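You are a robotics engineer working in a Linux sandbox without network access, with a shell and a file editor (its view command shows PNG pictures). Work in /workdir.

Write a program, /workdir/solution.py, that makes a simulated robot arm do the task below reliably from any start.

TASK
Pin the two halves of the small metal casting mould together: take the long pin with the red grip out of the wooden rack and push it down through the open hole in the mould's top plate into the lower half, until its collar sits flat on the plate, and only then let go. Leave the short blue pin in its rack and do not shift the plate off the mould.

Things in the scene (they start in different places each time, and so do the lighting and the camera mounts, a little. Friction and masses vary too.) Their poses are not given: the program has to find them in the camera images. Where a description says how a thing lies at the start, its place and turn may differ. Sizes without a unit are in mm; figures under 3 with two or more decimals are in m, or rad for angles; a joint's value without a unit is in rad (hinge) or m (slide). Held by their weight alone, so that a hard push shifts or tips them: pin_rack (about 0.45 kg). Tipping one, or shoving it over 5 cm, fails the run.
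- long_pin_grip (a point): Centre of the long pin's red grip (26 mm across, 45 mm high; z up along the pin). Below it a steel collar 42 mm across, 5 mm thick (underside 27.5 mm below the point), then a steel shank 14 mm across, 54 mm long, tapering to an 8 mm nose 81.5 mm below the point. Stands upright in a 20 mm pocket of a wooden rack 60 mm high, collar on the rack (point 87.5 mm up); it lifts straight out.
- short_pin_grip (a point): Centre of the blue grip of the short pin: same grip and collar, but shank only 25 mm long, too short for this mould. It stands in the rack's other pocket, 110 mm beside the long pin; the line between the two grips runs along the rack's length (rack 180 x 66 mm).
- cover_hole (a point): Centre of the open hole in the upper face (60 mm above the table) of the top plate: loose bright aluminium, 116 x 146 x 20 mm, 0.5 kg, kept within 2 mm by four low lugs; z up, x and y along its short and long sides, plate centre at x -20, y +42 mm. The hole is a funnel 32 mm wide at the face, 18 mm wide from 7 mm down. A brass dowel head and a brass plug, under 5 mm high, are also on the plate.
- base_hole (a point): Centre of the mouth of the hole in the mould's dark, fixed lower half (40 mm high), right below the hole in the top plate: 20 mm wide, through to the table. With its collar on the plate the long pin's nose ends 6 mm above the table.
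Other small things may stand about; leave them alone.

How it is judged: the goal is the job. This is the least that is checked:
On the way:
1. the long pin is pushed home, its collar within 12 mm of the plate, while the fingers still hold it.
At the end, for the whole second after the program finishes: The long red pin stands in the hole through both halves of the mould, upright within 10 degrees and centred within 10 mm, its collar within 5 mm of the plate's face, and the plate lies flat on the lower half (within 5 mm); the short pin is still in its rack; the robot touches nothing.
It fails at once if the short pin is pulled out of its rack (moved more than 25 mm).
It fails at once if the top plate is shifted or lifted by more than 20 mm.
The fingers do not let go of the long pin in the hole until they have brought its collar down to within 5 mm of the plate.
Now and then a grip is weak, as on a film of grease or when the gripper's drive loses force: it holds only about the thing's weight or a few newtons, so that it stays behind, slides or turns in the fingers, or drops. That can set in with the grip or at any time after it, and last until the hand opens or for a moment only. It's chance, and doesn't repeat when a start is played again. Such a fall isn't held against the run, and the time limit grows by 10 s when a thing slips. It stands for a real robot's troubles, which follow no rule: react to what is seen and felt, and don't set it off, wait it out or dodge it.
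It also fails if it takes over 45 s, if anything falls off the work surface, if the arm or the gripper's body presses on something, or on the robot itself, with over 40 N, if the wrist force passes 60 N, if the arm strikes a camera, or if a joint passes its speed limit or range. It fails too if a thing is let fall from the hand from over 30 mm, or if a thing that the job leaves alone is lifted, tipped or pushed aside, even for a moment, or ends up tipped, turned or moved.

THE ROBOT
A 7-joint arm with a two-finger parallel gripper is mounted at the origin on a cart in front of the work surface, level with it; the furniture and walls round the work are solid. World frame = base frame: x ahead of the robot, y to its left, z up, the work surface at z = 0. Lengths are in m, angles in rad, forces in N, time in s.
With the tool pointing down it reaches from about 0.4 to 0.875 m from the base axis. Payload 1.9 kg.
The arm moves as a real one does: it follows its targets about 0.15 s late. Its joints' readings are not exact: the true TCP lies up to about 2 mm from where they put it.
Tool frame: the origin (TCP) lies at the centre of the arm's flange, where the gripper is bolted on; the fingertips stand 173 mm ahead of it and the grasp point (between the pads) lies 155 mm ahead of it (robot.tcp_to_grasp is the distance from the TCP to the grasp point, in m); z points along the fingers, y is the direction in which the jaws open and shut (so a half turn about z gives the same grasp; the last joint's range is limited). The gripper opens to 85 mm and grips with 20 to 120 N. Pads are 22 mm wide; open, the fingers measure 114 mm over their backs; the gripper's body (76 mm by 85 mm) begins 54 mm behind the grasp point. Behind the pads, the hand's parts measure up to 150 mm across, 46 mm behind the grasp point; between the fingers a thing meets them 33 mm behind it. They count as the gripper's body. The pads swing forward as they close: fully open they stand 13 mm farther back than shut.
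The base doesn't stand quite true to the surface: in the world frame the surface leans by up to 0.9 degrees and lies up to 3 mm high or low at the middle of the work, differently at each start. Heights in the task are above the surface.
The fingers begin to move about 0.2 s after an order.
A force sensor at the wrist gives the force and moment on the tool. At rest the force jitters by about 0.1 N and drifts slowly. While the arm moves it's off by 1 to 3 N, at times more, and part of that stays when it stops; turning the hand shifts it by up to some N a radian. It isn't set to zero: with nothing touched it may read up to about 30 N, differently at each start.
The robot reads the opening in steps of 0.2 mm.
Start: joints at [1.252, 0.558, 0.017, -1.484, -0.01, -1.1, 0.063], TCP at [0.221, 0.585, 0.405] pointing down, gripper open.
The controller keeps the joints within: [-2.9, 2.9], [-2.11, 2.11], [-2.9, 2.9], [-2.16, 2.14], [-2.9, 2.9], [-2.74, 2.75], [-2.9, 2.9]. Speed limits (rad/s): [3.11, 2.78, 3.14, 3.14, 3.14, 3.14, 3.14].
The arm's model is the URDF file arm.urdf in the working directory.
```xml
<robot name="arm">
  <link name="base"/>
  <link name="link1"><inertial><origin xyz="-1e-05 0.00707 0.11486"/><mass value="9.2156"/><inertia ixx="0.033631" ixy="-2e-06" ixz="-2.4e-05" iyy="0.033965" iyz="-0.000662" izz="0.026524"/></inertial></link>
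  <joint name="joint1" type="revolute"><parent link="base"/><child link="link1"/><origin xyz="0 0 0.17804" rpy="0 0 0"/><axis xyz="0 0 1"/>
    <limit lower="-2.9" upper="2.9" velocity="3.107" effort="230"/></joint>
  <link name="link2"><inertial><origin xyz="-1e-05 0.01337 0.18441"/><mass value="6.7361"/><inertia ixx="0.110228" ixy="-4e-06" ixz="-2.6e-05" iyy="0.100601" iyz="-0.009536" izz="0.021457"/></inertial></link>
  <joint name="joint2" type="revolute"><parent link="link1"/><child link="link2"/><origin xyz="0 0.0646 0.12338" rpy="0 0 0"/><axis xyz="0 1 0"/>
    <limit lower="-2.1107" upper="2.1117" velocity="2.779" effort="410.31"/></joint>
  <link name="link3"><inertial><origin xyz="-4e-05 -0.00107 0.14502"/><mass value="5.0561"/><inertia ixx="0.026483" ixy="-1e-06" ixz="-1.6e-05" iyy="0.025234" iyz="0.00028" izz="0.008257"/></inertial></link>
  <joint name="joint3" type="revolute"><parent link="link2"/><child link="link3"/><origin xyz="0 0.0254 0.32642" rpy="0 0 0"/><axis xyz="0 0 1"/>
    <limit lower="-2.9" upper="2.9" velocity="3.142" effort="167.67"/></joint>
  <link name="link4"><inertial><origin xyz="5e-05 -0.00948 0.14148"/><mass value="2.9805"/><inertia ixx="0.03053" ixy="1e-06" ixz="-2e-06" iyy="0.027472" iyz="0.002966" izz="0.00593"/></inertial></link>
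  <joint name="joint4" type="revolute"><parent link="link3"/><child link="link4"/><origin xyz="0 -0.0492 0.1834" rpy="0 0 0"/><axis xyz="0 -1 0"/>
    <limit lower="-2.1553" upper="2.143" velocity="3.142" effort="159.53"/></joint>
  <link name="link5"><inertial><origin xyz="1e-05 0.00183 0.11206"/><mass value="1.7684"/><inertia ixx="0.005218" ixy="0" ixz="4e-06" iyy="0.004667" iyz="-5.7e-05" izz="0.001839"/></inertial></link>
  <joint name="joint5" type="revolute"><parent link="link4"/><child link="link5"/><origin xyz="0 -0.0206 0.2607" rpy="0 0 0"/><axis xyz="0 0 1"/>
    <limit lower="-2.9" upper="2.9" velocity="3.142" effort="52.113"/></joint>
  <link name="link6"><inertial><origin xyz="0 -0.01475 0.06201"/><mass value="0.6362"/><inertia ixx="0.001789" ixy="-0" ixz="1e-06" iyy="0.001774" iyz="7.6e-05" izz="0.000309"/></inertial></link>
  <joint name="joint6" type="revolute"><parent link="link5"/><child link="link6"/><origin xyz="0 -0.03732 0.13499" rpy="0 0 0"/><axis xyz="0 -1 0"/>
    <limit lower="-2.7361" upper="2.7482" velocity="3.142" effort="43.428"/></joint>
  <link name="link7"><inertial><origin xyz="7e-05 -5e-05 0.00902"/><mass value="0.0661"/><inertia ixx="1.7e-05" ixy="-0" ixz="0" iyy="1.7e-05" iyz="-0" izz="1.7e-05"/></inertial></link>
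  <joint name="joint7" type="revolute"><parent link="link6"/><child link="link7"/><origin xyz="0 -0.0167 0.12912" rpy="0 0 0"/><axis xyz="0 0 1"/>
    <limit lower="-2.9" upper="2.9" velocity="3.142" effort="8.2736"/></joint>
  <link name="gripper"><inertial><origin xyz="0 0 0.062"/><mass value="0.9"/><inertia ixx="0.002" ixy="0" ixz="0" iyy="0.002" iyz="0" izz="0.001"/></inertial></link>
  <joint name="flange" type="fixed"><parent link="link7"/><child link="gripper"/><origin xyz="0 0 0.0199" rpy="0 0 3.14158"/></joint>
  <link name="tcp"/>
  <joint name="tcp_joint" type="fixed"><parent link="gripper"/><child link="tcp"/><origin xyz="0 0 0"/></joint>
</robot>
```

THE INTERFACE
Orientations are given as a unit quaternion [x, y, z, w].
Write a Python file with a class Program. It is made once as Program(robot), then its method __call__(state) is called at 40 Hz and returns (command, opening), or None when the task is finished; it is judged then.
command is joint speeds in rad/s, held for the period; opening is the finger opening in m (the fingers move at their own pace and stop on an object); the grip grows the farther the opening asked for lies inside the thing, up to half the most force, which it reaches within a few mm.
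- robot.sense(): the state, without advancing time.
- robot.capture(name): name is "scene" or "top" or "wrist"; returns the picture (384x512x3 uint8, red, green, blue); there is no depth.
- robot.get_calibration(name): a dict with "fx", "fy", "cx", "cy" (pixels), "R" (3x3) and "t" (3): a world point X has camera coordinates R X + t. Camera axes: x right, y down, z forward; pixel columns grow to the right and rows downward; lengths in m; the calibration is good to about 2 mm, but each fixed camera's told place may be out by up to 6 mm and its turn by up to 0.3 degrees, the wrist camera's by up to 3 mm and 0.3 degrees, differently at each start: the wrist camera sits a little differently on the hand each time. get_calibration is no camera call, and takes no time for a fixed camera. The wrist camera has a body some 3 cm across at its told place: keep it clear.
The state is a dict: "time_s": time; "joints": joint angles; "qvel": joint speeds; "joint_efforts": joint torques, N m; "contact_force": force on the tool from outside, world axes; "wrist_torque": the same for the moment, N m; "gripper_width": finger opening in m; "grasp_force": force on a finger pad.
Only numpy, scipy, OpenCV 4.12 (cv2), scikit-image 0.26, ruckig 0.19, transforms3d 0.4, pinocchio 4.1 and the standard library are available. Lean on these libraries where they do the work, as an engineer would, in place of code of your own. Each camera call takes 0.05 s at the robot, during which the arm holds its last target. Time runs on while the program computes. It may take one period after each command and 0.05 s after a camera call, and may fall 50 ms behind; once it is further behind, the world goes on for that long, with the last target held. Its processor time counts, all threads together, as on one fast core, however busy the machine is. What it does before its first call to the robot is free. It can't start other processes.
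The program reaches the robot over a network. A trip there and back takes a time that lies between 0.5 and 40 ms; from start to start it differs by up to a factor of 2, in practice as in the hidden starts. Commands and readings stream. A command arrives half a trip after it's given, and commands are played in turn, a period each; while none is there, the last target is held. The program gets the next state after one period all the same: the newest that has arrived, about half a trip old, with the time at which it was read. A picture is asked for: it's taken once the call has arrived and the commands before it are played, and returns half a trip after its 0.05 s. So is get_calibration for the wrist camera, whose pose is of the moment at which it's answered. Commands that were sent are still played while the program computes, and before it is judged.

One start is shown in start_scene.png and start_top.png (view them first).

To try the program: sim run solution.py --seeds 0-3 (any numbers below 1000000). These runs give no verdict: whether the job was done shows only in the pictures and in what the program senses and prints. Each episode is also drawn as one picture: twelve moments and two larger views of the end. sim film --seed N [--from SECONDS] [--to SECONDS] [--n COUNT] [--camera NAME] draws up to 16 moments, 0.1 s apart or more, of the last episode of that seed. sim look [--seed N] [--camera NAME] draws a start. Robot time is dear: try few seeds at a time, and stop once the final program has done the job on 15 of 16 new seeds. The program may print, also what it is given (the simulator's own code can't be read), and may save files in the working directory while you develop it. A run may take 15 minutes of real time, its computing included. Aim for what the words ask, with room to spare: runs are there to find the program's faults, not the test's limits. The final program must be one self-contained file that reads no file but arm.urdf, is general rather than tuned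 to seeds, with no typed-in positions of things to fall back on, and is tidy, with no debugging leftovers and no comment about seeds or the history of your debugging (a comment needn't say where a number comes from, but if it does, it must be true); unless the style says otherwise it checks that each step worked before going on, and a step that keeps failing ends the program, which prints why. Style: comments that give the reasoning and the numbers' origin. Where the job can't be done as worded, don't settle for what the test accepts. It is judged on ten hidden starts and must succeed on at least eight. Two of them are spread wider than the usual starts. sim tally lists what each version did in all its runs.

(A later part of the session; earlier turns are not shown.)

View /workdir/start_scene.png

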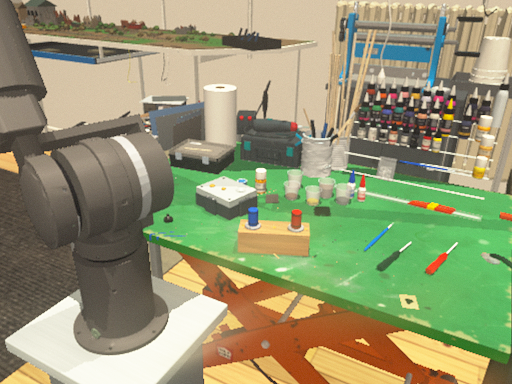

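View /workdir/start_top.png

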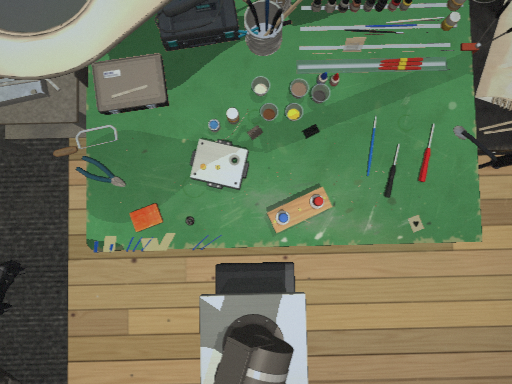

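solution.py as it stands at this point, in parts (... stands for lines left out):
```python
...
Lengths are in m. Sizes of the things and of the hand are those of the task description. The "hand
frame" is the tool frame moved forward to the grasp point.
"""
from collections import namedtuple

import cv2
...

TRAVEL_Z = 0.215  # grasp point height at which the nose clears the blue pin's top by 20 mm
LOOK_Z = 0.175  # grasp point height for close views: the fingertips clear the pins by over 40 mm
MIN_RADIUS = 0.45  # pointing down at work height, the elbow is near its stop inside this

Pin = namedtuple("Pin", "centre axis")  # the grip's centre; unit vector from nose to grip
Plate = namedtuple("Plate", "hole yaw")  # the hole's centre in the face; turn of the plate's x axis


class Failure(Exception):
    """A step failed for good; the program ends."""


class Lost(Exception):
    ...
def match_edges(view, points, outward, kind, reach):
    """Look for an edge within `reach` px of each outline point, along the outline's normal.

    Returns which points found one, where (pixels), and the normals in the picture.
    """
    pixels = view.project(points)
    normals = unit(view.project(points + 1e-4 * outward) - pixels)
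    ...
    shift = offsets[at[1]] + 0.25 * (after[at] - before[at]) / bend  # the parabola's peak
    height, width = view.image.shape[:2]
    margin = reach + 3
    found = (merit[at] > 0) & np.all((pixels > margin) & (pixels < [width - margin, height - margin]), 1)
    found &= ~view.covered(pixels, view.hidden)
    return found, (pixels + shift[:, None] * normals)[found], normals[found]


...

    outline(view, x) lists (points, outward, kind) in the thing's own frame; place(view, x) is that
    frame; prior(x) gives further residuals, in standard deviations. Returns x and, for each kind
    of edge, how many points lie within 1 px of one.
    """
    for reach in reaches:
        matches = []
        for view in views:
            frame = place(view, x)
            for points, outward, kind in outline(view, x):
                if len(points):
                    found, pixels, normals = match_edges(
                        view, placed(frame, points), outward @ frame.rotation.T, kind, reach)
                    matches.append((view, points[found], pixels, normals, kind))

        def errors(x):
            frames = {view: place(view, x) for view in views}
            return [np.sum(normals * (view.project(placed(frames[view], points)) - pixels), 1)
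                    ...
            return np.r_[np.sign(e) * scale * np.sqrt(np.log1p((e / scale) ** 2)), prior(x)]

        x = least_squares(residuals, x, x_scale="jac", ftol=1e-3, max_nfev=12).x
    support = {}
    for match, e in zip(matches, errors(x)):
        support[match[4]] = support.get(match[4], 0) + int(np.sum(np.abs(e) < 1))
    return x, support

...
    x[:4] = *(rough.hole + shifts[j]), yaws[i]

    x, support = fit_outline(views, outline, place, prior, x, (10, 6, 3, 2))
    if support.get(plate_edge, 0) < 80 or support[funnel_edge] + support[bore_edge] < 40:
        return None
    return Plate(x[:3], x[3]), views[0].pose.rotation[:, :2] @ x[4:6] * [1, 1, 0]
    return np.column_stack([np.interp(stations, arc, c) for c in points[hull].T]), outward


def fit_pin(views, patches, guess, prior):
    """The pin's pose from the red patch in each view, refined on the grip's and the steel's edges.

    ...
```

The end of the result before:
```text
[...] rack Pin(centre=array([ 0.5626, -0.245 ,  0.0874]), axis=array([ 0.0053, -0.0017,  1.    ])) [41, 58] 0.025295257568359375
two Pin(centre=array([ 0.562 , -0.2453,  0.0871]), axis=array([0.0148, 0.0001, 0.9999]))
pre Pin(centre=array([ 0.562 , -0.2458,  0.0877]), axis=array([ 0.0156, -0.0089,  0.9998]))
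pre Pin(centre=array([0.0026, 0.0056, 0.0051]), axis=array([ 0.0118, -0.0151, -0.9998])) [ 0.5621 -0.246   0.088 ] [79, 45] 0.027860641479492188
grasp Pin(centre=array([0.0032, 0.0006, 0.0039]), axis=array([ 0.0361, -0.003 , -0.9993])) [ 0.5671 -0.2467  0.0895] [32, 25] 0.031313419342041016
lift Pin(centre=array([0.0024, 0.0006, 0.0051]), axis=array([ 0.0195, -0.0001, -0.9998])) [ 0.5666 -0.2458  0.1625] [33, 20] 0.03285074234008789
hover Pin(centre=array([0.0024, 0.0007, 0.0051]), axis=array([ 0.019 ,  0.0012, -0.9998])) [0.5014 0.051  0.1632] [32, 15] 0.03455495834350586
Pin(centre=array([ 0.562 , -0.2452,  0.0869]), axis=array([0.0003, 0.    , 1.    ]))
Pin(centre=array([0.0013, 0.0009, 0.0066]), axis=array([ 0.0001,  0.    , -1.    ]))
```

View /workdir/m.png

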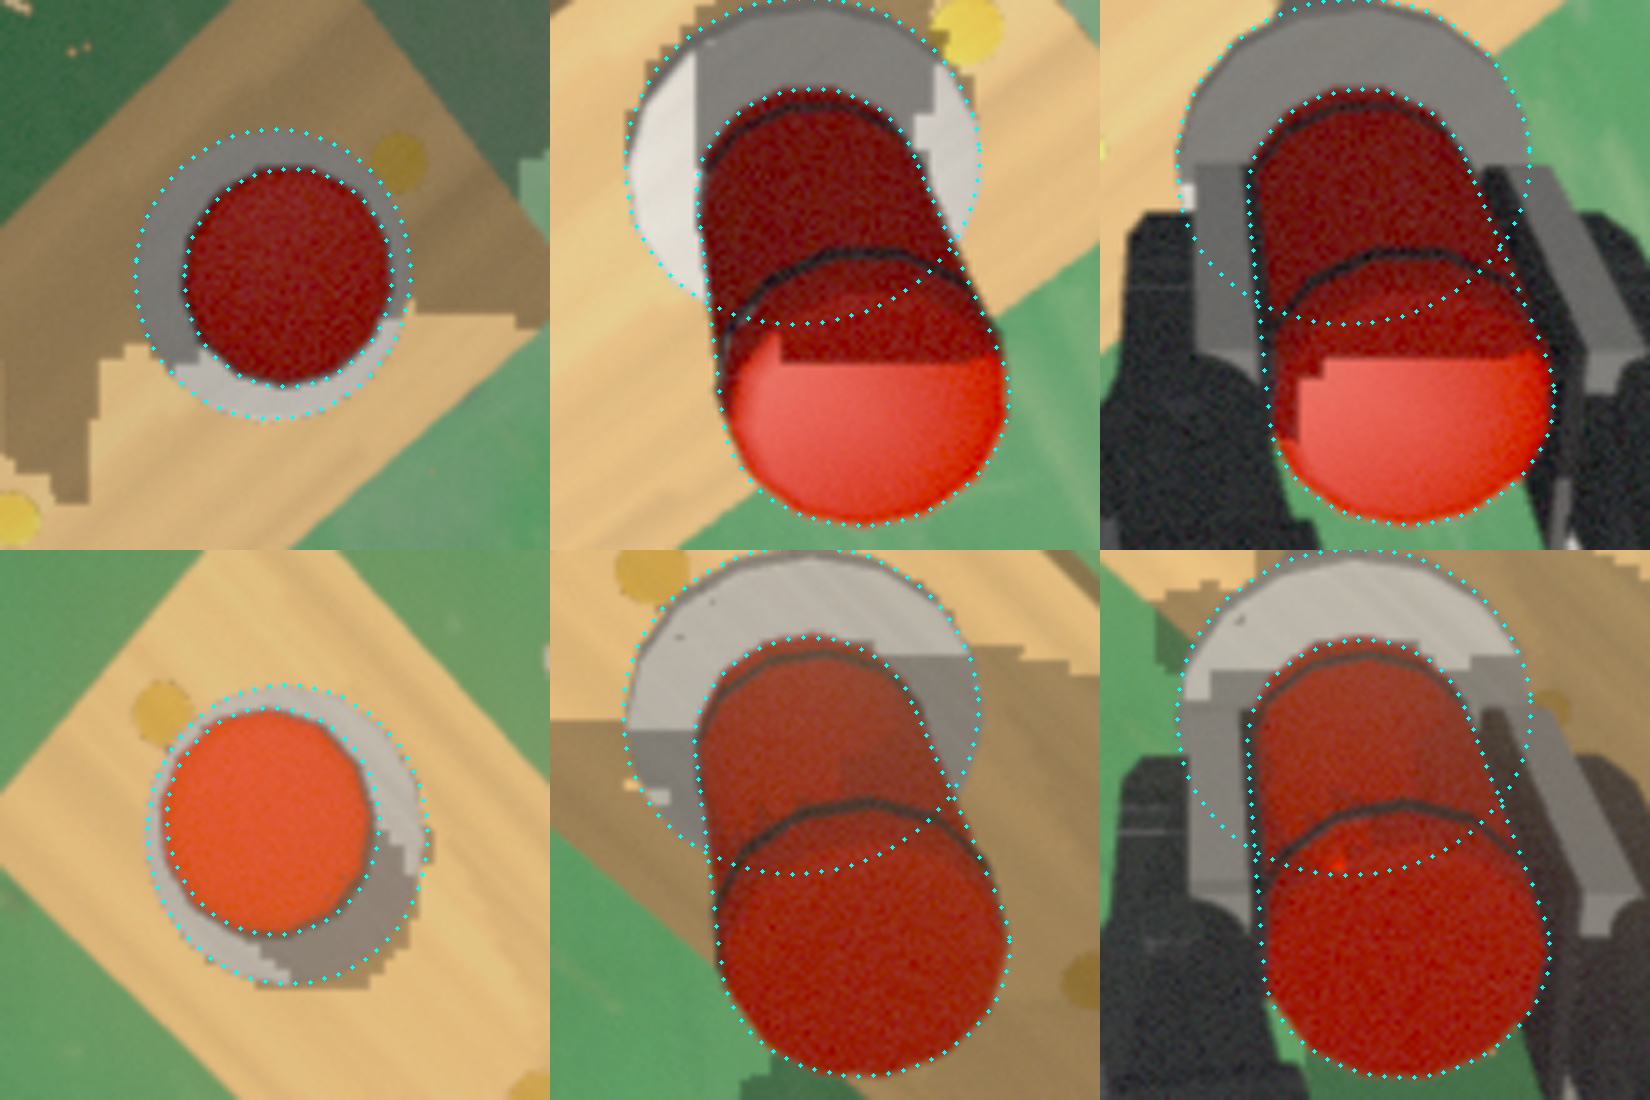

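```bash
cd /workdir; python - <<'E'
s=open('solution.py').read()
# support as (hits, visible) per kind
s=s.replace('''    Returns which points found one, where (pixels), and the normals in the picture.
''','''    Returns which points found one, where (pixels), the normals there, and how many were in view.
''')
s=s.replace('''    found = (merit[at] > 0) & np.all((pixels > margin) & (pixels < [width - margin, height - margin]), 1)
    found &= ~view.covered(pixels, view.hidden)
    return found, (pixels + shift[:, None] * normals)[found], normals[found]''','''    in_view = np.all((pixels > margin) & (pixels < [width - margin, height - margin]), 1)
    in_view &= ~view.covered(pixels, view.hidden)
    found = in_view & (merit[at] > 0)
    return found, (pixels + shift[:, None] * normals)[found], normals[found], in_view.sum()''')
s=s.replace('''    of edge, how many points lie within 1 px of one.''','''    of edge, the share of the points in view that lie within 1 px of one.''')
s=s.replace('''        matches = []
''','''        matches, in_view = [], Counter()
''')
s=s.replace("found, pixels, normals = match_edges(","found, pixels, normals, count = match_edges(")
s=s.replace('''pixels, normals, kind))
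''','''pixels, normals, kind))
                    in_view[kind] += count
''')
s=s.replace('''    support = {}
''','''    support = Counter()
''').replace("support[match[4]] = support.get(match[4], 0) + int(np.sum(np.abs(e) < 1))","support[match[4]] += np.sum(np.abs(e) < 1) / max(in_view[match[4]], 20)")
s=s.replace("if support.get(plate_edge, 0) < 80 or support[funnel_edge] + support[bore_edge] < 40:","if support[plate_edge] < 0.5 or max(support[funnel_edge], support[bore_edge]) < 0.4:")
s=s.replace("from collections import namedtuple","from collections import Counter, deque, namedtuple")
s=s[:s.index('def fit_pin(')]+'''def pin_frame(pin, x):
    """The frame of `pin` after a shift by x[:3] and a tilt by x[3:]; z runs along the pin."""
    base = np.column_stack([*across(pin.axis), pin.axis])
    return pinocchio.SE3(base @ pinocchio.exp3(np.array([x[3], x[4], 0])), pin.centre + x[:3])


def pin_in(frame):
    return Pin(frame.translation.copy(), frame.rotation[:, 2].copy())


def fit_patches(views, patches, guess, prior):
    """A rough pin pose from how far its red patch extends in 24 directions; works from far off.

    prior(pin) gives residuals for what is known besides.
    """
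    directions = ring(1, 0, 24)[1][:, :2]
    extents = [(patch @ directions.T).max(0) for patch in patches]
    grip = solid(GRIP)

    def residuals(x):
        frame = pin_frame(guess, x)
        return np.concatenate([(view.project(placed(frame, grip)) @ directions.T).max(0) - extent
                               for view, extent in zip(views, extents)] + [prior(pin_in(frame))])

    x = least_squares(residuals, np.zeros(5), x_scale=[1e-3] * 3 + [0.03] * 2, loss="soft_l1",
                      ftol=1e-3, max_nfev=25).x
    return pin_in(pin_frame(guess, x))


def fit_pin(views, guess, prior):
    """Refine a pin pose on the edges of grip, collar and shank."""
    grip, collar, shank = solid(GRIP), solid(COLLAR), solid(SHANK)

    def outline(view, x):
        frame = pin_frame(guess, x)
        from_nose = frame.actInv(view.eye)[2] < GRIP[0][1]
        parts = []
        for part, kind, others in ((grip, grip_edge, [collar] if from_nose else []),
                                   (collar, steel_edge, [grip, shank]),
                                   (shank, steel_edge, [grip, collar])):
            points, outward = silhouette(view, frame, part)
            keep = ~view.covered(view.project(placed(frame, points)),
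                                 [placed(frame, other) for other in others])
            parts.append((points[keep], outward[keep], kind))
        return parts

    x, support = fit_outline(views, outline, lambda _, x: pin_frame(guess, x),
                             lambda x: prior(pin_in(pin_frame(guess, x))), np.zeros(5), (4, 2))
    # The red edge is the surer one; the steel's tells which way round a lying pin is.
    return Fit(pin_in(pin_frame(guess, x)), 0.7 * support[grip_edge] + 0.3 * support[steel_edge])


def best_fit(fits, enough=1.0):
    """The best of some fits, stopping at the first that's good enough; None if all are poor."""
    best = None
    for fit in fits:
        if fit.quality > (best.quality if best else POOR_FIT):
            best = fit
        if fit.quality > enough:
            break
    return best and best.pin


def patch_at(view, point):
    """The pixels of the red patch nearest to where `point` shows, if there's one within 40 mm."""
    patches = blobs(view, red_mask(view), point[2], 0.2, 8.0)
    place, pixels = min(patches, key=lambda p: np.linalg.norm(p[0] - point), default=(None, None))
    return pixels if patches and np.linalg.norm(place - point) < 0.04 else None


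def standing_pin(view, mouth):
    """The pin, if it stands upright with its collar down in the hole whose mouth is about there."""
    guess = Pin(mouth + GRIP_TO_COLLAR * UP, UP)
    patch = patch_at(view, guess.centre)
    if patch is None:
        return None

    def prior(pin):  # the surface leans by up to 0.016 rad and lies some mm high or low
        return np.r_[pin.axis[:2] / 0.01, (pin.centre[2] - guess.centre[2]) / 0.004]

    pin = best_fit([fit_pin([view], fit_patches([view], [patch], guess, prior), prior)])
    if pin and abs(pin.centre[2] - guess.centre[2]) < 0.010 and angle_between(pin.axis, UP) < 0.08:
        return Pin(pin.centre, UP)
    return None


def fallen_pin(views, place):
    """The pin in any pose near `place`, from two views."""
    patches = [patch_at(view, place) for view in views]
    if any(patch is None for patch in patches):
        return None
    # Start from where the rays through the patches' centres come closest.
    rays = [view.ray(patch.mean(0)) for view, patch in zip(views, patches)]
    squares = [np.eye(3) - np.outer(ray, ray) for ray in rays]
    centre = np.linalg.solve(sum(squares), sum(s @ view.eye for s, view in zip(squares, views)))

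    def free(_):
        return np.zeros(0)

    def fits():
        for axis in ([1, 0, 0.3], [-0.5, 0.87, 0.3], [-0.5, -0.87, 0.3], [0, 0, 1.0]):
            rough = fit_patches(views, patches, Pin(centre, unit(np.array(axis))), free)
            for sign in (1, -1):  # the red patch alone doesn't tell the grip's ends apart
                yield fit_pin(views, Pin(rough.centre, sign * rough.axis), free)

    return best_fit(fits(), GOOD_FIT)


def held_pin(view, last):
    """The pin between the fingers, in the hand frame, given where it was last seen."""
    def prior(pin):  # the pads fix it sideways; in their plane it may slide and turn
        return np.r_[pin.centre[1] / 0.001, pin.axis[1] / 0.01,
                     (pin.centre - last.centre) / 0.02, (pin.axis - last.axis) / 0.5]

    def fits():
        yield fit_pin([view], last, prior)
        patch = patch_at(view, last.centre)
        for tilt in () if patch is None else (0, 0.4, -0.4, 0.8, -0.8):
            guess = Pin(last.centre, turn([0, 1, 0], tilt) @ last.axis)
            yield fit_pin([view], fit_patches([view], [patch], guess, prior), prior)

    return best_fit(fits(), GOOD_FIT)


# ------------------------------------------------------------------------ kinematics and planning

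def shifted(pose, offset):
    return pinocchio.SE3(pose.rotation, pose.translation + offset)


def pointing_down(yaw):
    return turn(UP, yaw) @ np.diag([1.0, -1.0, -1.0])


def along_pin(pin, distance):
    """The point on the pin's axis this far below the grip's centre."""
    return pin.centre - distance * pin.axis


def displacement(a, b):
    """How far the grip or the nose has moved between two poses of the pin."""
    return max(np.linalg.norm(along_pin(a, d) - along_pin(b, d))
               for d in (0, GRIP_TO_COLLAR + SHANK_LENGTH))


def hand_over(mouth, held, rotation, gap):
    """The hand pose that has the held pin's shank on a hole's axis, its collar `gap` above it."""
    middle = rotation @ along_pin(held, GRIP_TO_COLLAR + SHANK_LENGTH / 2)
    return pinocchio.SE3(rotation, mouth + (gap - SHANK_LENGTH / 2) * UP - middle)


def uprighting(rotation, held):
    """The least change to the hand's rotation that stands the held pin upright."""
    axis = rotation @ held.axis
    return pinocchio.Quaternion.FromTwoVectors(axis, UP).matrix() @ rotation


class Arm:
    """Kinematics of the hand frame. Joint 3 is left alone: the other six fix the pose."""

    def __init__(self, tcp_to_grasp):
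        self.model = pinocchio.buildModelFromUrdf("arm.urdf")
        tcp = self.model.frames[self.model.getFrameId("tcp")]
        self.frame = self.model.addFrame(pinocchio.Frame(
            "hand", tcp.parentJoint, tcp.placement * pinocchio.SE3(np.eye(3), tcp_to_grasp * UP),
            pinocchio.FrameType.OP_FRAME))
        self.data = self.model.createData()

    def pose(self, q):
        pinocchio.forwardKinematics(self.model, self.data, q)
        return pinocchio.updateFramePlacement(self.model, self.data, self.frame).copy()

    def converge(self, pose, q):
        """Damped Newton steps from q to the pose, heedless of limits; None if it isn't reached."""
        for _ in range(30):
            now = self.pose(q)
            error = np.r_[pose.translation - now.translation,
                          pinocchio.log3(pose.rotation @ now.rotation.T)]
            if error @ error < 1e-11:
                return q
            J = pinocchio.computeFrameJacobian(self.model, self.data, q, self.frame,
                                               pinocchio.LOCAL_WORLD_ALIGNED)
            J[:, 2] = 0
            step = J.T @ np.linalg.solve(J @ J.T + 1e-5 * np.eye(6), error)
            q = q + step / max(1.0, np.abs(step).max() / 0.3)
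        return None

    def allowed(self, q, margin):
        """Within the limits, and on one side of the singularity of the straight wrist."""
        return (q is not None and np.all(q > self.model.lowerPositionLimit + margin)
                and np.all(q < self.model.upperPositionLimit - margin) and q[5] < -4 * margin)

    def nearby(self, pose, q):
        q = self.converge(pose, q)
        return q if self.allowed(q, 0.008) else None

    def posture(self, pose, q):
        """Elbow-up joints for a pose anywhere, with room left for corrections; None if there's none."""
        seed = np.array([np.arctan2(*pose.translation[1::-1]), 0.6, q[2], -1.6, 0, -0.95, 0])
        twist = self.pose(seed).rotation.T @ pose.rotation
        seed[6] = np.arctan2(twist[1, 0] - twist[0, 1], twist[0, 0] + twist[1, 1])
        q = self.converge(pose, seed)
        if q is not None:
            q[6] = (q[6] + np.pi) % (2 * np.pi) - np.pi
        return q if self.allowed(q, 0.05) else None

    def line(self, q, goal):
        """Waypoints of a straight move of the hand; None if it can't be followed."""
        start = self.pose(q)
        spin = pinocchio.log3(goal.rotation @ start.rotation.T)
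        path = [q]
        for s in np.linspace(0, 1, 9)[1:]:
            q = self.nearby(pinocchio.SE3(
                turn(spin, s) @ start.rotation,
                (1 - s) * start.translation + s * goal.translation), q)
            if q is None:
                return None
            path.append(q)
        return path

    def sweep(self, q, goal):
        """Waypoints of a joint move, lifted where the hand would sag below the line of its ends."""
        path = np.linspace(q, goal, 11)
        heights = np.linspace(self.pose(q).translation[2], self.pose(goal).translation[2], 11)
        for i in range(1, 10):
            pose = self.pose(path[i])
            lifted = self.nearby(shifted(pose, max(heights[i] - pose.translation[2], 0) * UP), path[i])
            if lifted is not None:
                path[i] = lifted
        return path


class Bench:
    """What the hand must keep clear of, and the choice of grasps that follows from it."""

    def __init__(self, arm, top, plate, red, blue, camera):
        self.arm, self.top, self.plate = arm, top, plate
        self.table_z = plate.hole[2] - FACE_Z
        mould = plate.hole - turn(UP, plate.yaw)[:, :2] @ HOLE_IN_PLATE
        rack_yaw = np.arctan2(*(blue - red)[1::-1])
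        # (centre, turn, half sizes, height); the mould's is grown for its lugs and brass heads.
        self.boxes = [(mould, plate.yaw, PLATE_HALF + 0.008, FACE_Z + 0.004),
                      ((red + blue) / 2, rack_yaw, RACK_HALF + 0.003, FACE_Z),
                      (blue, rack_yaw, np.full(2, 0.024), FACE_Z + 0.050)]
        self.fingers = np.vstack(finger_points(OPEN))
        self.body = np.vstack([
            box_points([-0.020, -0.065, -0.054], [0.020, 0.065, -0.033], 0.02),  # finger links
            box_points([-0.038, -0.043, -0.155], [0.038, 0.043, -0.054], 0.03),  # gripper body
            box_points([-0.050, -0.050, -0.330], [0.050, 0.050, -0.175], 0.05),  # the arm's wrist
            box_points(camera - 0.018, camera + 0.018, 0.04)])

        # Whatever isn't of the bench top's colour may be a small thing of unknown height.
        tint = top.image / (top.image.sum(-1, keepdims=True) + 1)
        around = top.project(mould + box_points([-0.15, -0.25, 0], [0.15, 0.25, 0], 0.02))
        odd = np.linalg.norm(tint - np.median(top.sample(around[None], tint)[0], 0), axis=-1) > 0.11
        odd = cv2.morphologyEx(odd.astype(np.uint8), cv2.MORPH_OPEN, np.ones((3, 3)))
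        self.clutter = cv2.GaussianBlur(odd.astype(np.float32), (0, 0), 2.5)
        self.red_at_start = cv2.dilate(is_red(top.image).astype(np.float32), np.ones((7, 7)))

    def was_red(self, place):
        return self.top.sample(self.top.project(place[None, None]), self.red_at_start)[0, 0] > 0.5

    def clearance(self, points):
        """Roughly each point's distance from the table, the mould, the rack and the blue pin."""
        z = points[..., 2] - self.table_z
        distance = z
        for centre, yaw, half, height in self.boxes:
            outside = np.abs((points - centre) @ turn(UP, yaw)[:, :2]) - half
            distance = np.minimum(distance, np.maximum(np.maximum(outside[..., 0], outside[..., 1]),
                                                       z - height))
        return distance

    def costs(self, poses):
        """How undesirable each hand pose is; infinite where it would touch something known."""
        rotations = np.array([pose.rotation for pose in poses])
        origins = np.array([pose.translation for pose in poses])
        points = np.vstack([self.fingers, self.body]) @ rotations.transpose(0, 2, 1) + origins[:, None]
        distance = self.clearance(points)
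        fingers, body = (d.min(1) for d in np.split(distance, [len(self.fingers)], 1))
        # Small things are taken to be up to 90 mm high, and the lower the likelier.
        low = np.clip(1 - (points[..., 2] - self.table_z) / 0.09, 0, 1) * (distance > 0.9 * (points[..., 2] - self.table_z))
        over = self.top.sample(self.top.project(points * [1, 1, 0] + 0.03 * UP), self.clutter)
        wrist = origins - 0.3 * rotations[:, :, 2]
        cost = (np.arccos(np.clip(-rotations[:, 2, 2], -1, 1)) ** 2 + 4 * (low * over).max(1)
                + 10 * np.maximum(np.hypot(wrist[:, 0], wrist[:, 1]) - 0.65, 0)  # tall things stand at the back
                + 50 * np.maximum(0.008 - fingers, 0) + 30 * np.maximum(0.025 - body, 0))
        return np.where((fingers > 0.003) & (body > 0.008), cost, np.inf)

    def choose(self, poses, way_out, q, extra=0.0):
        """(cost, pose, joints at travel height) of the best pose that can be reached from above."""
        best = np.inf, None, None
        costs = self.costs(poses) + extra
        for i in np.argsort(costs):
            if costs[i] >= best[0]:
                break
            low = self.arm.posture(poses[i], q)
            if low is None:
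                continue
            rise = (TRAVEL_Z - poses[i].translation[2]) / way_out[2]
            high = self.arm.converge(shifted(poses[i], rise * way_out), low)
            if self.arm.allowed(high, 0.05) and np.abs(high - low).max() < 1.0:
                cost = costs[i] + 0.1 * np.linalg.norm(high - q)
                if cost < best[0]:
                    best = cost, poses[i], high
        return best

    def insertion(self, held, q):
        """The best way round the hole's axis to put the held pin in."""
        upright = uprighting(self.arm.pose(q).rotation, held)
        rolls = np.radians(np.arange(-180, 180, 15))
        poses = [hand_over(self.plate.hole, held, turn(UP, a) @ upright, 0) for a in rolls]
        # Not turning the hand is best: errors common to the pin and the hole then cancel.
        return self.choose(poses, UP, q, 0.15 * np.abs(rolls))

    def grasp(self, pin, way_out, q):
        """The best grasp that also lets the pin be put in: (pose, joints at travel height).

        The jaws close square to the pin. The hand may slant towards it about the jaws' axis, which
        it needs to do for a lying pin, or for one too close to the base to reach straight down.
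        """
        steep = pin.axis[2] > STEEP
        first, second = across(pin.axis)
        rolls = np.radians(np.arange(0, 360, 15) if steep else [0, 12, -12, 180, 192, 168])
        best = np.inf, None, None
        for slant in np.radians(sorted(range(-80, 81, 10), key=abs)):
            if slant ** 2 >= best[0]:  # the tilt at the hole alone would cost more
                break
            held = Pin(np.zeros(3), np.array([np.sin(slant), 0, -np.cos(slant)]))
            held = Pin(-GRASP_ABOVE_CENTRE * held.axis, held.axis)
            poses = []
            for roll in rolls:
                y = np.cos(roll) * first + np.sin(roll) * second
                rotation = np.column_stack([np.cross(pin.axis, y), y, -pin.axis]) @ turn([0, 1, 0], slant)
                poses.append(pinocchio.SE3(rotation, pin.centre - rotation @ held.centre))
            # With a positive slant the camera looks down on the grip's end and sees little else.
            cost, pose, high = self.choose(poses, way_out, q, 0.2 * max(slant, 0))
            if cost < best[0]:
                cost += self.insertion(held, high)[0]
                if cost < best[0]:
                    best = cost, pose, high
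        return best[1:]


# ------------------------------------------------------------------------------------- the job

class Program:
    """Each step is a generator that yields one period's joint speeds at a time."""

    def __init__(self, robot):
        self.robot = robot
        self.arm = Arm(robot.tcp_to_grasp)
        self.state = robot.sense()
        self.home = np.array(self.state["joints"], float)
        self.target = self.home.copy()  # the sum of all commands, which the arm follows 0.15 s late
        self.opening = OPEN
        self.forces = deque([self.state["contact_force"]], 4)
        self.K, camera = read_calibration(robot.get_calibration("wrist"))
        self.mount = self.hand().inverse() * camera
        self.bench = None
        self.pocket = None  # the mouth of the long pin's pocket in the rack
        self.held = None  # the pin in the hand frame, while it's held
        self.last_seen = None  # where in the world it last was
        self.steps = self.job()

    def __call__(self, state):
        self.state = state
        self.forces.append(state["contact_force"])
        if self.held and not self.empty():
            self.last_seen = self.hand().translation.copy()
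        try:
            return next(self.steps), self.opening
        except StopIteration:
            return None
        except Failure as reason:
            self.say(f"giving up: {reason}")
            return None

    def say(self, text):
        print(f"{self.state['time_s']:5.1f} s  {text}")

    # ---- senses

    def hand(self):
        return self.arm.pose(np.asarray(self.state["joints"], float))

    def empty(self):
        return self.state["gripper_width"] < EMPTY

    def force_at_rest(self):
        return np.mean(self.forces, 0)

    def top_view(self):
        return View(self.robot.capture("top"), *read_calibration(self.robot.get_calibration("top")))

    def wrist_view(self, in_hand_frame=False):
        """A wrist picture, taken at rest, posed in the world or in the hand frame."""
        image = self.robot.capture("wrist")
        self.state = self.robot.sense()
        hand = pinocchio.SE3.Identity() if in_hand_frame else self.hand()
        fingers = [placed(hand, f) for f in finger_points(self.state["gripper_width"])]
        return View(image, self.K, hand * self.mount, fingers)

    def look_in_hand(self):
        """Update where the pin sits in the fingers; returns how far it has moved there."""
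        seen = None if self.empty() else held_pin(self.wrist_view(True), self.held)
        if self.empty():
            raise Lost("the pin has left the fingers")
        if seen is None:
            raise Failure("the fingers hold something, but the pin can't be made out between them")
        change, self.held = displacement(seen, self.held), seen
        return change

    # ---- motions

    def step_to(self, q):
        speeds = (q - self.target) / DT
        speeds /= max(1.0, np.max(np.abs(speeds) / (0.85 * self.arm.model.velocityLimit)))
        self.target = self.target + speeds * DT
        return speeds

    def wait(self, seconds, until=lambda: False):
        for _ in range(round(seconds / DT)):
            if until():
                return
            yield np.zeros(7)

    def settle(self):
        yield from self.wait(0.25)
        yield from self.wait(0.5, lambda: np.abs(self.state["qvel"]).max() < 0.012)

    def follow(self, path, speed=0.7):
        """Run through joint waypoints in free space, the hand going no faster than `speed`."""
        if path is None:
            raise Failure("the arm can't reach along its way")
        knots = np.linspace(0, 1, len(path))
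        spline = CubicSpline(knots, path)
        points = [self.arm.pose(q).translation for q in path]
        joint_rate = np.abs(spline(np.linspace(0, 1, 50), 1)).max() + 1e-6
        hand_rate = np.linalg.norm(np.diff(points, axis=0), axis=1).max() / knots[1] + 1e-6
        # One jerk-limited profile for the path: 2.1 rad/s is 3/4 of the slowest joint's limit.
        wanted = ruckig.InputParameter(1)
        wanted.current_position, wanted.target_position = [0.0], [1.0]
        wanted.max_velocity = [min(2.1 / joint_rate, speed / hand_rate, 20.0)]
        wanted.max_acceleration = [min(6.0 / joint_rate, 3 * speed / hand_rate, 100.0)]
        wanted.max_jerk = [8 * wanted.max_acceleration[0]]
        profile = ruckig.Trajectory(1)
        ruckig.Ruckig(1).calculate(wanted, profile)
        zero = self.force_at_rest()
        for t in np.arange(DT, profile.duration + DT, DT):
            if np.linalg.norm(self.force_at_rest() - zero) > 30:  # moving alone adds under 15 N
                yield self.step_to(np.asarray(self.state["joints"], float))
                raise Failure("the hand met something on a free move")
            yield self.step_to(spline(profile.at_time(min(t, profile.duration))[0][0]))
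        yield from self.settle()

    def move(self, pose, speed=0.4):
        yield from self.follow(self.arm.line(self.target, pose), speed)

    def travel(self, q, speed=0.7):
        yield from self.follow(self.arm.sweep(self.target, q), speed)

    def rise(self, z, direction=UP):
        now = self.arm.pose(self.target)
        if now.translation[2] < z - 0.002:
            yield from self.move(shifted(now, (z - now.translation[2]) / direction[2] * direction))

    def feel_down(self, goal, speed, zero, direction=-UP):
        """Advance to `goal`, giving way to side forces. Returns whether it was stopped by a touch.

        Sideways the hand is steered by its measured place, because the joints stick by a few
        mrad, about 1 mm at the pin. What it has given way is kept in self.give.
        """
        place, rate = self.arm.pose(self.target).translation.copy(), 0.0
        sideways = np.eye(3) - np.outer(direction, direction)
        overrun = 0.0
        while overrun < 0.25:  # the arm is still catching up after the last command
            if self.held and self.empty():
                raise Lost("the pin has left the fingers")
            force = self.state["contact_force"] - zero
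            if -force @ direction > TOUCH:
                # The target is ahead of the arm; take it back before the arm presses on.
                back = self.hand().translation - 0.1 * rate * direction
                yield self.step_to(self.reach(goal.rotation, place + direction * (direction @ (back - place))))
                yield from self.settle()
                return True
            side = sideways @ force
            excess = max(np.linalg.norm(side) - 3.0, 0.0)  # a moving arm misreads by up to 3 N
            yielding = min(0.0004 * excess, 0.006) * unit(side + 1e-9)
            self.give += yielding * DT
            left = max((goal.translation - place) @ direction, 0.0)
            rate = min(rate + 0.5 * DT, speed / (1 + excess / 3), np.sqrt(0.6 * left), left / DT)
            error = sideways @ (goal.translation + self.give - self.hand().translation)
            place += (rate * direction + yielding + 2.0 * error) * DT
            overrun += DT * (left < 1e-5)
            yield self.step_to(self.reach(goal.rotation, place))
        return False

    def reach(self, rotation, place):
        q = self.arm.nearby(pinocchio.SE3(rotation, place), self.target)
        if q is None:
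            raise Failure("the arm can't reach along its way")
        return q

    def view_from_above(self, point, yaw, z=LOOK_Z):
        """Look with the camera straight above a point, where an error of height matters least."""
        rotation = pointing_down(yaw)
        place = (point - rotation @ self.mount.translation) * [1, 1, 0]
        place *= np.clip(np.linalg.norm(place), MIN_RADIUS, 0.8) / np.linalg.norm(place)
        q = self.arm.posture(pinocchio.SE3(rotation, place + z * UP), self.target)
        if q is None:
            raise Failure("there's no place within reach to look from")
        yield from self.travel(q)
        return self.wrist_view()

    def open_fingers(self):
        self.opening, self.held = OPEN, None
        yield from self.wait(1.5, lambda: abs(self.state["gripper_width"] - OPEN) < 0.004)
        if self.state["gripper_width"] < OPEN - 0.008:
            raise Failure("the fingers don't open")

    # ---- steps

    def job(self):
        yield from self.survey()
        for attempt in range(5):
            try:
                pin = yield from self.locate(expect_in_rack=attempt == 0)
                in_hole = yield from self.pick(pin)
                if not in_hole:
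                    yield from self.carry()
                yield from self.push_home(self.bench.plate.hole, in_hole)
                yield from self.release()
                self.say("done: the pin stands in the mould with its collar on the plate")
                return
            except Lost as reason:
                self.say(f"{reason}; starting again")
                self.held = None
                yield from self.rise(TRAVEL_Z)
                self.opening = OPEN
        raise Failure("the pin was lost five times")

    def survey(self):
        """Find the rack and the mould, measure the hole, and correct the wrist camera's place."""
        for _ in range(3):
            top = self.top_view()
            pins, rough = find_rack(top), find_plate(top)
            if pins and rough:
                break
        else:
            raise Failure(f"the top camera can't find the {'mould' if pins else 'rack'}")
        for z in (LOOK_Z, LOOK_Z + 0.04):
            views = []
            for yaw in (-LOOK_YAW, LOOK_YAW):
                views.append((yield from self.view_from_above(rough.hole, yaw, z)))
            fit = fit_plate(views, rough)
            if fit:
                break
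        else:
            raise Failure("the wrist camera can't make out the plate and its hole")
        plate, error = fit
        self.mount = shifted(self.mount, pointing_down(-LOOK_YAW).T @ error)
        top_error = (plate.hole - rough.hole) * [1, 1, 0]
        top = View(top.image, top.K, shifted(top.pose, top_error))
        red, blue = (p + top_error for p in pins)
        self.bench = Bench(self.arm, top, plate, red, blue, self.mount.translation)
        self.pocket = self.last_seen = np.r_[red[:2], plate.hole[2]]
        self.say(f"hole at {np.round(plate.hole, 4)}")

    def locate(self, expect_in_rack):
        """The pin's pose: in its pocket, in the hole or, after a fall, anywhere near."""
        for mouth in (self.pocket, self.bench.plate.hole):
            if np.linalg.norm((self.last_seen - mouth)[:2]) < 0.02:
                pin = standing_pin((yield from self.view_from_above(mouth, LOOK_YAW)), mouth)
                if pin:
                    return pin
        for use_top in (False, True):
            if use_top:
                yield from self.travel(self.home)  # out of the top camera's way
                wide = self.top_view()
            else:
                # The camera looks 18 degrees backwards: stand it off so the spot is mid-picture.
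                spot = self.last_seen + 0.10 * pointing_down(LOOK_YAW)[:, 0]
                wide = yield from self.view_from_above(spot, LOOK_YAW, 0.28)
            places = [place for place, _ in blobs(wide, red_mask(wide), 0.04, 0.6, 5.0)
                      if 0.3 < np.hypot(*place[:2]) < 0.85]
            # Other red things were there from the start, so try new ones first.
            places.sort(key=lambda p: np.linalg.norm((p - self.last_seen)[:2]) + 0.3 * self.bench.was_red(p))
            for place in places[:1]:
                views = [] if use_top else [wide]
                for offset in ([0.04, -0.04] if use_top else [0.0]):
                    views.append((yield from self.view_from_above(place + [0, offset, 0], LOOK_YAW)))
                pin = fallen_pin(views, place)
                if pin:
                    self.say(f"pin found at {np.round(pin.centre, 3)}, axis {np.round(pin.axis, 2)}")
                    return pin
        raise Failure("the pin can't be found")

    def pick(self, pin):
        """Grip the pin and lift it. Returns whether it stands in the mould's hole already."""
        self.last_seen = pin.centre
        way_out = pin.axis if pin.axis[2] > STEEP else UP
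        grasp, above = self.bench.grasp(pin, way_out, self.target)
        if grasp is None:
            raise Failure("there's no way to grip the pin where it lies")
        if pin.axis[2] > STEEP and grasp.rotation[2, 2] < -0.98:
            above = self.arm.nearby(shifted(grasp, (LOOK_Z - grasp.translation[2]) * way_out), above)
        yield from self.travel(above)
        yield from self.move(shifted(grasp, 0.035 * way_out))
        self.give = np.zeros(3)
        if (yield from self.feel_down(grasp, 0.06, self.force_at_rest(), -way_out)):
            raise Lost("the fingers touched something on the way to the pin")

        self.opening = SHUT
        yield from self.wait(1.2, lambda: self.state["grasp_force"] > 40 or self.empty())
        yield from self.wait(0.15)
        if abs(self.state["gripper_width"] - 2 * GRIP_RADIUS) > 0.005:
            yield from self.open_fingers()
            raise Lost("the fingers didn't close on the grip")
        expected = moved(self.hand().inverse(), pin)
        self.held = Pin(expected.centre * [1, 0, 1], unit(expected.axis * [1, 0, 1]))
        self.look_in_hand()

        collar = along_pin(pin, GRIP_TO_COLLAR)
        standing = angle_between(pin.axis, UP) < 0.1
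        if standing and np.linalg.norm(collar - self.bench.plate.hole) < 0.010:
            # It fell in by itself: raise it a little, to be pushed home by the fingers.
            yield from self.rise(grasp.translation[2] + 0.018)
            self.look_in_hand()
            return True
        yield from self.rise(TRAVEL_Z, way_out)
        slid = self.look_in_hand()
        if standing and (slid > SLIP or self.state["grasp_force"] < 15):
            # A grip this weak may drop the pin on the way, and the pocket is right below.
            self.say(f"weak grip: the pin has moved {1000 * slid:.0f} mm in the fingers")
            yield from self.push_home(collar, False)
            yield from self.open_fingers()
            raise Lost("the pin is back in the rack for a new grip")
        return False

    def carry(self):
        """Bring the pin upright over the hole, at travel height."""
        for _ in range(3):
            _, pose, above = self.bench.insertion(self.held, self.target)
            if pose is None:
                raise Failure("the hand can't stand the pin in the hole as it's held")
            yield from self.travel(above, 0.4)
            self.look_in_hand()
            if angle_between(self.hand().rotation @ self.held.axis, UP) < 0.2:
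                return  # push_home sees to the rest
            self.say("the pin has turned in the fingers")
        raise Failure("the pin keeps turning in the fingers")

    def aim(self, mouth):
        """Hold the nose 10 mm over the mouth, until the pin has stayed put in the fingers."""
        for _ in range(4):
            rotation = self.arm.pose(self.target).rotation
            if angle_between(rotation @ self.held.axis, UP) > 0.035:  # less is measuring noise
                rotation = uprighting(rotation, self.held)
            yield from self.move(hand_over(mouth, self.held, rotation, SHANK_LENGTH + 0.010), 0.25)
            if self.look_in_hand() < SLIP:
                return
            self.say("the pin has slipped in the fingers")

    def push_home(self, mouth, started):
        """Push the pin down a hole until its collar is on the face. `started`: it's in already."""
        for _ in range(3):
            if not started:
                yield from self.aim(mouth)
            zero, rotation = self.force_at_rest(), self.arm.pose(self.target).rotation
            self.give = np.zeros(3)
            # Stop to look at each stage, as a pin that has slid down would land early. The arm is
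            # stiff and answers late, so the last stretch, where the collar lands, is a crawl.
            stages = ((0.025, 0.03), (0.004, 0.03), (-0.004, CRAWL), (-0.004, CRAWL))
            for stop, speed in stages:
                if self.collar_gap(mouth) < stop:
                    continue
                touched = yield from self.feel_down(hand_over(mouth, self.held, rotation, stop), speed, zero)
                slid = self.look_in_hand()
                gap = self.collar_gap(mouth)
                # A weak grip can't press: there the sign is the pin riding up in the fingers.
                if gap < 0.004 and (touched or speed == CRAWL and slid > 0.002):
                    self.say(f"collar down ({'felt' if touched else 'seen'}; gap {1000 * gap:.1f} mm)")
                    return
                if touched:
                    break
            self.say(f"the pin isn't home: the collar is {1000 * gap:.0f} mm above the face")
            yield from self.rise(self.hand().translation[2] + SHANK_LENGTH + 0.010 - gap)
            self.look_in_hand()
            started = False
        raise Failure("the pin won't go home")

    def collar_gap(self, mouth):
        return along_pin(moved(self.hand(), self.held), GRIP_TO_COLLAR)[2] - mouth[2]

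    def release(self):
        """Let go, draw back, and check that the pin stands as it should."""
        hole = self.bench.plate.hole
        yield from self.open_fingers()
        yield from self.rise(LOOK_Z)
        pin = standing_pin(self.wrist_view(), hole)
        if pin is None:
            pin = standing_pin((yield from self.view_from_above(hole, LOOK_YAW)), hole)
        if pin is None or np.linalg.norm(along_pin(pin, GRIP_TO_COLLAR) - hole) > 0.008:
            raise Lost("the pin doesn't stand in the hole")
'''
s=s.replace('''Pin = namedtuple(''','''LOOK_YAW = -np.pi / 2  # camera to the side: joint 7 allows this and the half turn from it anywhere

TOUCH = 6.0  # N; twice what the sensor misreads by on a moving arm
CRAWL = 0.003  # m/s
SLIP = 0.004  # a shift in the fingers that is well beyond the noise of measuring it
STEEP = 0.8  # a pin whose axis rises more than this is standing in something
GOOD_FIT, POOR_FIT = 0.75, 0.45  # share of the pin's outline that lies on edges

Pin = namedtuple(''',1).replace("inside this\n\nLOOK_YAW","inside this\nLOOK_YAW")
s=s.replace('''

class Failure''','''Fit = namedtuple("Fit", "pin quality")


class Failure''',1)
open('solution.py','w').write(s)
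E
cat > dbg_tail.py <<'E'

# ---------------- development harness
import pickle as _pk, time as _t, os as _os
np.set_printoptions(precision=4,suppress=True,linewidth=200)
_fit_pin=fit_pin; _Q=[]
def fit_pin(v,g,p):
    f=_fit_pin(v,g,p); _Q.append(round(float(f.quality),2)); return f
_Base=Program
class Program(_Base):
    def __init__(s,r):
        s.log=[]; s.pics=[]; super().__init__(r); s.mount0=s.mount.copy(); s.done_inject=False
    def wrist_view(s,h=False):
        v=super().wrist_view(h); s.pics.append((v.image.astype(np.uint8),s.K,v.pose.homogeneous,v.hidden,s.state,h,s.held and tuple(s.held))); return v
    def top_view(s):
        v=super().top_view(); s.pics.append((v.image.astype(np.uint8),v.K,v.pose.homogeneous,(),s.state,'top',None)); return v
    def look_in_hand(s):
        _Q.clear()
        try: c=super().look_in_hand()
        except Exception:
            s.say(f'   in hand failed q {_Q}'); raise
        s.say(f"   in hand {1000*s.held.centre} {s.held.axis} d={1000*c:.1f} q={_Q} w={1000*s.state['gripper_width']:.1f} f={s.state['grasp_force']:.0f}"); return c
    def pick(s,pin):
        s.say(f'   pick {pin.centre} q={_Q}'); return (yield from super().pick(pin))
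    def inject(s): pass
    def __call__(s,st):
        s.log.append((st,s.target.copy(),s.opening))
        out=None
        try:
            s.inject(); out=super().__call__(st)
        finally:
            if out is None:
                n='/workdir/data/run_%03d.pkl'%len(_os.listdir('/workdir/data')); print(n,_Q)
                _pk.dump((s.log,s.pics,s.bench and tuple(s.bench.plate)),open(n,'wb'))
        return out
E
cat > t3.py <<'E'
from solution import *
import pickle,time
np.set_printoptions(precision=3,suppress=True,linewidth=200)
v,log=pickle.load(open('data/p2_1.pkl','rb'))
top=View(v['top'][0],*read_calibration(v['top'][1])); plate=find_plate(top); red,blue=find_rack(top)
arm=Arm(.1547); b=Bench(arm,top,plate,red,blue,np.array([.08,-.022,-.124]))
cv2.imwrite('m.png',np.hstack([top.image[...,::-1],np.dstack([b.clutter*255]*3)]).astype(np.uint8))
q=arm.posture(pinocchio.SE3(pointing_down(LOOK_YAW),np.array([.5,0,.175])),np.zeros(7));print(q)
def tr(pin):
    t=time.time(); wo=pin.axis if pin.axis[2]>STEEP else UP; g,h=b.grasp(pin,wo,q)
    if g is None: print(pin,'NONE',round(time.time()-t,2));return
    held=moved(g.inverse(),pin); c,p,h2=b.insertion(held,h)
    print(pin.centre,pin.axis,'tilt',round(np.degrees(np.arccos(-g.rotation[2,2]))),'slant',round(np.degrees(np.arctan2(held.axis[0],-held.axis[2]))),'yaw',round(np.degrees(np.arctan2(g.rotation[1,0],g.rotation[0,0]))),h,h2,round(c,2),round(time.time()-t,2))
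tr(Pin(red*[1,1,0]+.0875*UP,UP))
for r in (.36,.40,.44,.7): tr(Pin(np.array([r*.8,r*.6,.0875]),UP))
for r in (.42,.5,.6):
  for a in range(0,360,45):
    a=np.radians(a); tr(Pin(np.array([r*.95,r*.31,.028]),np.array([np.cos(a)*.954,np.sin(a)*.954,.3])))
E
python t3.py
```

View /workdir/m.png

```text
[ 0.068  0.449  0.    -1.915  0.    -0.778  1.639]
[ 0.463 -0.036  0.087] [0. 0. 1.] tilt 0 slant 0 yaw -105 [-0.006  0.337  0.    -1.964 -0.    -0.841  1.827] [-0.31   0.551  0.    -1.6   -0.    -0.99   1.523] 0.06 0.04
[0.288 0.216 0.087] [0. 0. 1.] tilt 20 slant -20 yaw 0 [ 0.577  0.337  0.    -1.999  0.21  -1.111  0.455] [-0.171  0.652  0.    -1.508 -0.304 -1.205 -0.815] 0.52 0.24
[0.32  0.24  0.087] [0. 0. 1.] tilt 10 slant -10 yaw 0 [ 0.647  0.31   0.    -2.004  0.127 -0.971  0.568] [-0.285  0.639  0.    -1.459 -0.052 -1.212 -0.263] 0.23 0.13
[0.352 0.264 0.087] [0. 0. 1.] tilt 10 slant -10 yaw 15 [ 0.672  0.382  0.    -1.896  0.081 -1.026  0.363] [-0.266  0.629  0.    -1.484 -0.095 -1.182 -0.485] 0.22 0.11
[0.56  0.42  0.087] [0. 0. 1.] tilt 10 slant 10 yaw -30 [ 0.763  0.696  0.    -1.369 -0.195 -1.036  1.383] [-0.29   0.473  0.    -1.762 -0.06  -0.738  0.275] 0.25 0.15
[0.399 0.13  0.028] [0.954 0.    0.3  ] tilt 33 slant 40 yaw 0 [ 0.284  0.578  0.    -1.68   0.153 -1.435  0.22 ] [-0.539  0.387  0.    -2.011  1.243 -0.356 -1.652] 0.86 0.09
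[0.399 0.13  0.028] [0.675 0.675 0.3  ] tilt 33 slant 40 yaw 45 [ 0.505  0.567  0.    -1.742 -0.152 -1.384 -0.21 ] [-0.67   0.562  0.    -1.704  0.868 -0.991 -1.995] 0.85 0.06
[0.399 0.13  0.028] [0.    0.954 0.3  ] tilt 33 slant -40 yaw -90 [ 0.695  0.455  0.    -1.992 -0.475 -1.129  2.567] [-0.636  0.71   0.    -1.427  0.659 -1.356  0.934] 0.89 0.06
Pin(centre=array([0.399, 0.13 , 0.028]), axis=array([-0.675,  0.675,  0.3  ])) NONE 0.03
[0.399 0.13  0.028] [-0.954  0.     0.3  ] tilt 7 slant -80 yaw 0 [ 0.365  0.325  0.    -1.984  0.057 -0.955  0.329] [-0.859  0.937  0.    -1.508  1.202 -1.646  0.654] 3.22 0.05
Pin(centre=array([0.399, 0.13 , 0.028]), axis=array([-0.675, -0.675,  0.3  ])) NONE 0.03
Pin(centre=array([0.399, 0.13 , 0.028]), axis=array([-0.   , -0.954,  0.3  ])) NONE 0.03
[0.399 0.13  0.028] [ 0.675 -0.675  0.3  ] tilt 33 slant -40 yaw 135 [ 0.08   0.484  0.    -1.819  0.444 -1.262 -2.505] [-0.013  0.576  0.    -1.889 -0.937 -0.924 -0.902] 0.94 0.11
[0.475 0.155 0.028] [0.954 0.    0.3  ] tilt 23 slant 50 yaw 0 [ 0.31   0.602  0.    -1.561  0.12  -1.357  0.262] [-0.723  0.472  0.    -2.008  1.476 -0.696 -2.217] 1.19 0.1
[0.475 0.155 0.028] [0.675 0.675 0.3  ] tilt 33 slant 40 yaw 45 [ 0.482  0.69   0.    -1.502 -0.162 -1.497 -0.246] [-0.67   0.562  0.    -1.704  0.868 -0.991 -1.995] 0.85 0.11
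[0.475 0.155 0.028] [0.    0.954 0.3  ] tilt 33 slant -40 yaw -90 [ 0.643  0.567  0.    -1.783 -0.48  -1.199  2.484] [-0.636  0.71   0.    -1.427  0.659 -1.356  0.934] 0.88 0.08
[0.475 0.155 0.028] [-0.675  0.675  0.3  ] tilt 2 slant -70 yaw -45 [ 0.414  0.381  0.    -1.901 -0.055 -0.844  1.235] [-0.871  0.769  0.    -1.734  1.292 -1.342  0.655] 2.41 0.06
[0.475 0.155 0.028] [-0.954  0.     0.3  ] tilt 2 slant -70 yaw 0 [ 0.396  0.368  0.    -1.918 -0.024 -0.814  0.412] [-0.871  0.769  0.    -1.734  1.292 -1.342  0.655] 2.51 0.08
[0.475 0.155 0.028] [-0.675 -0.675  0.3  ] tilt 13 slant 60 yaw -135 [ 0.32   0.308  0.    -2.012  0.166 -0.632  2.552] [ 0.077  0.786  0.    -1.733 -0.999 -1.33   2.539] 1.46 0.06
[0.475 0.155 0.028] [-0.    -0.954  0.3  ] tilt 23 slant -50 yaw 90 [ 0.131  0.388  0.    -1.892  0.517 -0.877 -1.778] [ 0.039  0.63   0.    -1.926 -1.11  -1.025 -0.702] 1.2 0.07
[0.475 0.155 0.028] [ 0.675 -0.675  0.3  ] tilt 23 slant -50 yaw 135 [ 0.18   0.522  0.    -1.679  0.346 -1.194 -2.346] [ 0.039  0.63   0.    -1.926 -1.11  -1.025 -0.702] 1.34 0.09
[0.57  0.186 0.028] [0.954 0.    0.3  ] tilt 13 slant 60 yaw 0 [ 0.334  0.671  0.    -1.388  0.074 -1.29   0.306] [-0.831  0.609  0.    -1.91   1.406 -1.03  -2.416] 1.64 0.13
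[0.57  0.186 0.028] [0.675 0.675 0.3  ] tilt 13 slant -60 yaw -135 [ 0.413  0.665  0.    -1.422 -0.083 -1.26   2.803] [-0.82   0.685  0.    -1.732  1.182 -1.209  0.787] 1.5 0.1
[0.57  0.186 0.028] [0.    0.954 0.3  ] tilt 23 slant -50 yaw -90 [ 0.539  0.654  0.    -1.525 -0.362 -1.196  2.283] [-0.753  0.615  0.    -1.721  1.043 -1.089  0.95 ] 1.19 0.09
[0.57  0.186 0.028] [-0.675  0.675  0.3  ] tilt 33 slant -40 yaw -45 [ 0.621  0.523  0.    -1.902 -0.828 -0.805  2.023] [-0.636  0.71   0.    -1.427  0.659 -1.356  0.934] 1.0 0.09
[0.57  0.186 0.028] [-0.954  0.     0.3  ] tilt 13 slant -60 yaw 0 [ 0.418  0.457  0.    -1.809 -0.141 -0.68   0.518] [-0.82   0.685  0.    -1.732  1.182 -1.209  0.787] 1.78 0.07
[0.57  0.186 0.028] [-0.675 -0.675  0.3  ] tilt 23 slant 50 yaw -135 [ 0.267  0.418  0.    -1.859  0.372 -0.549  2.335] [ 0.038  0.713  0.    -1.733 -0.896 -1.215  2.43 ] 1.06 0.09
[0.57  0.186 0.028] [-0.    -0.954  0.3  ] tilt 23 slant -50 yaw 90 [ 0.165  0.537  0.    -1.634  0.48  -0.96  -1.683] [ 0.039  0.63   0.    -1.926 -1.11  -1.025 -0.702] 1.19 0.06
[0.57  0.186 0.028] [ 0.675 -0.675  0.3  ] tilt 23 slant 50 yaw -45 [ 0.201  0.681  0.    -1.381  0.336 -1.32   0.862] [ 0.039  0.63   0.    -1.926 -1.11  -1.025  2.439] 1.18 0.16
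```

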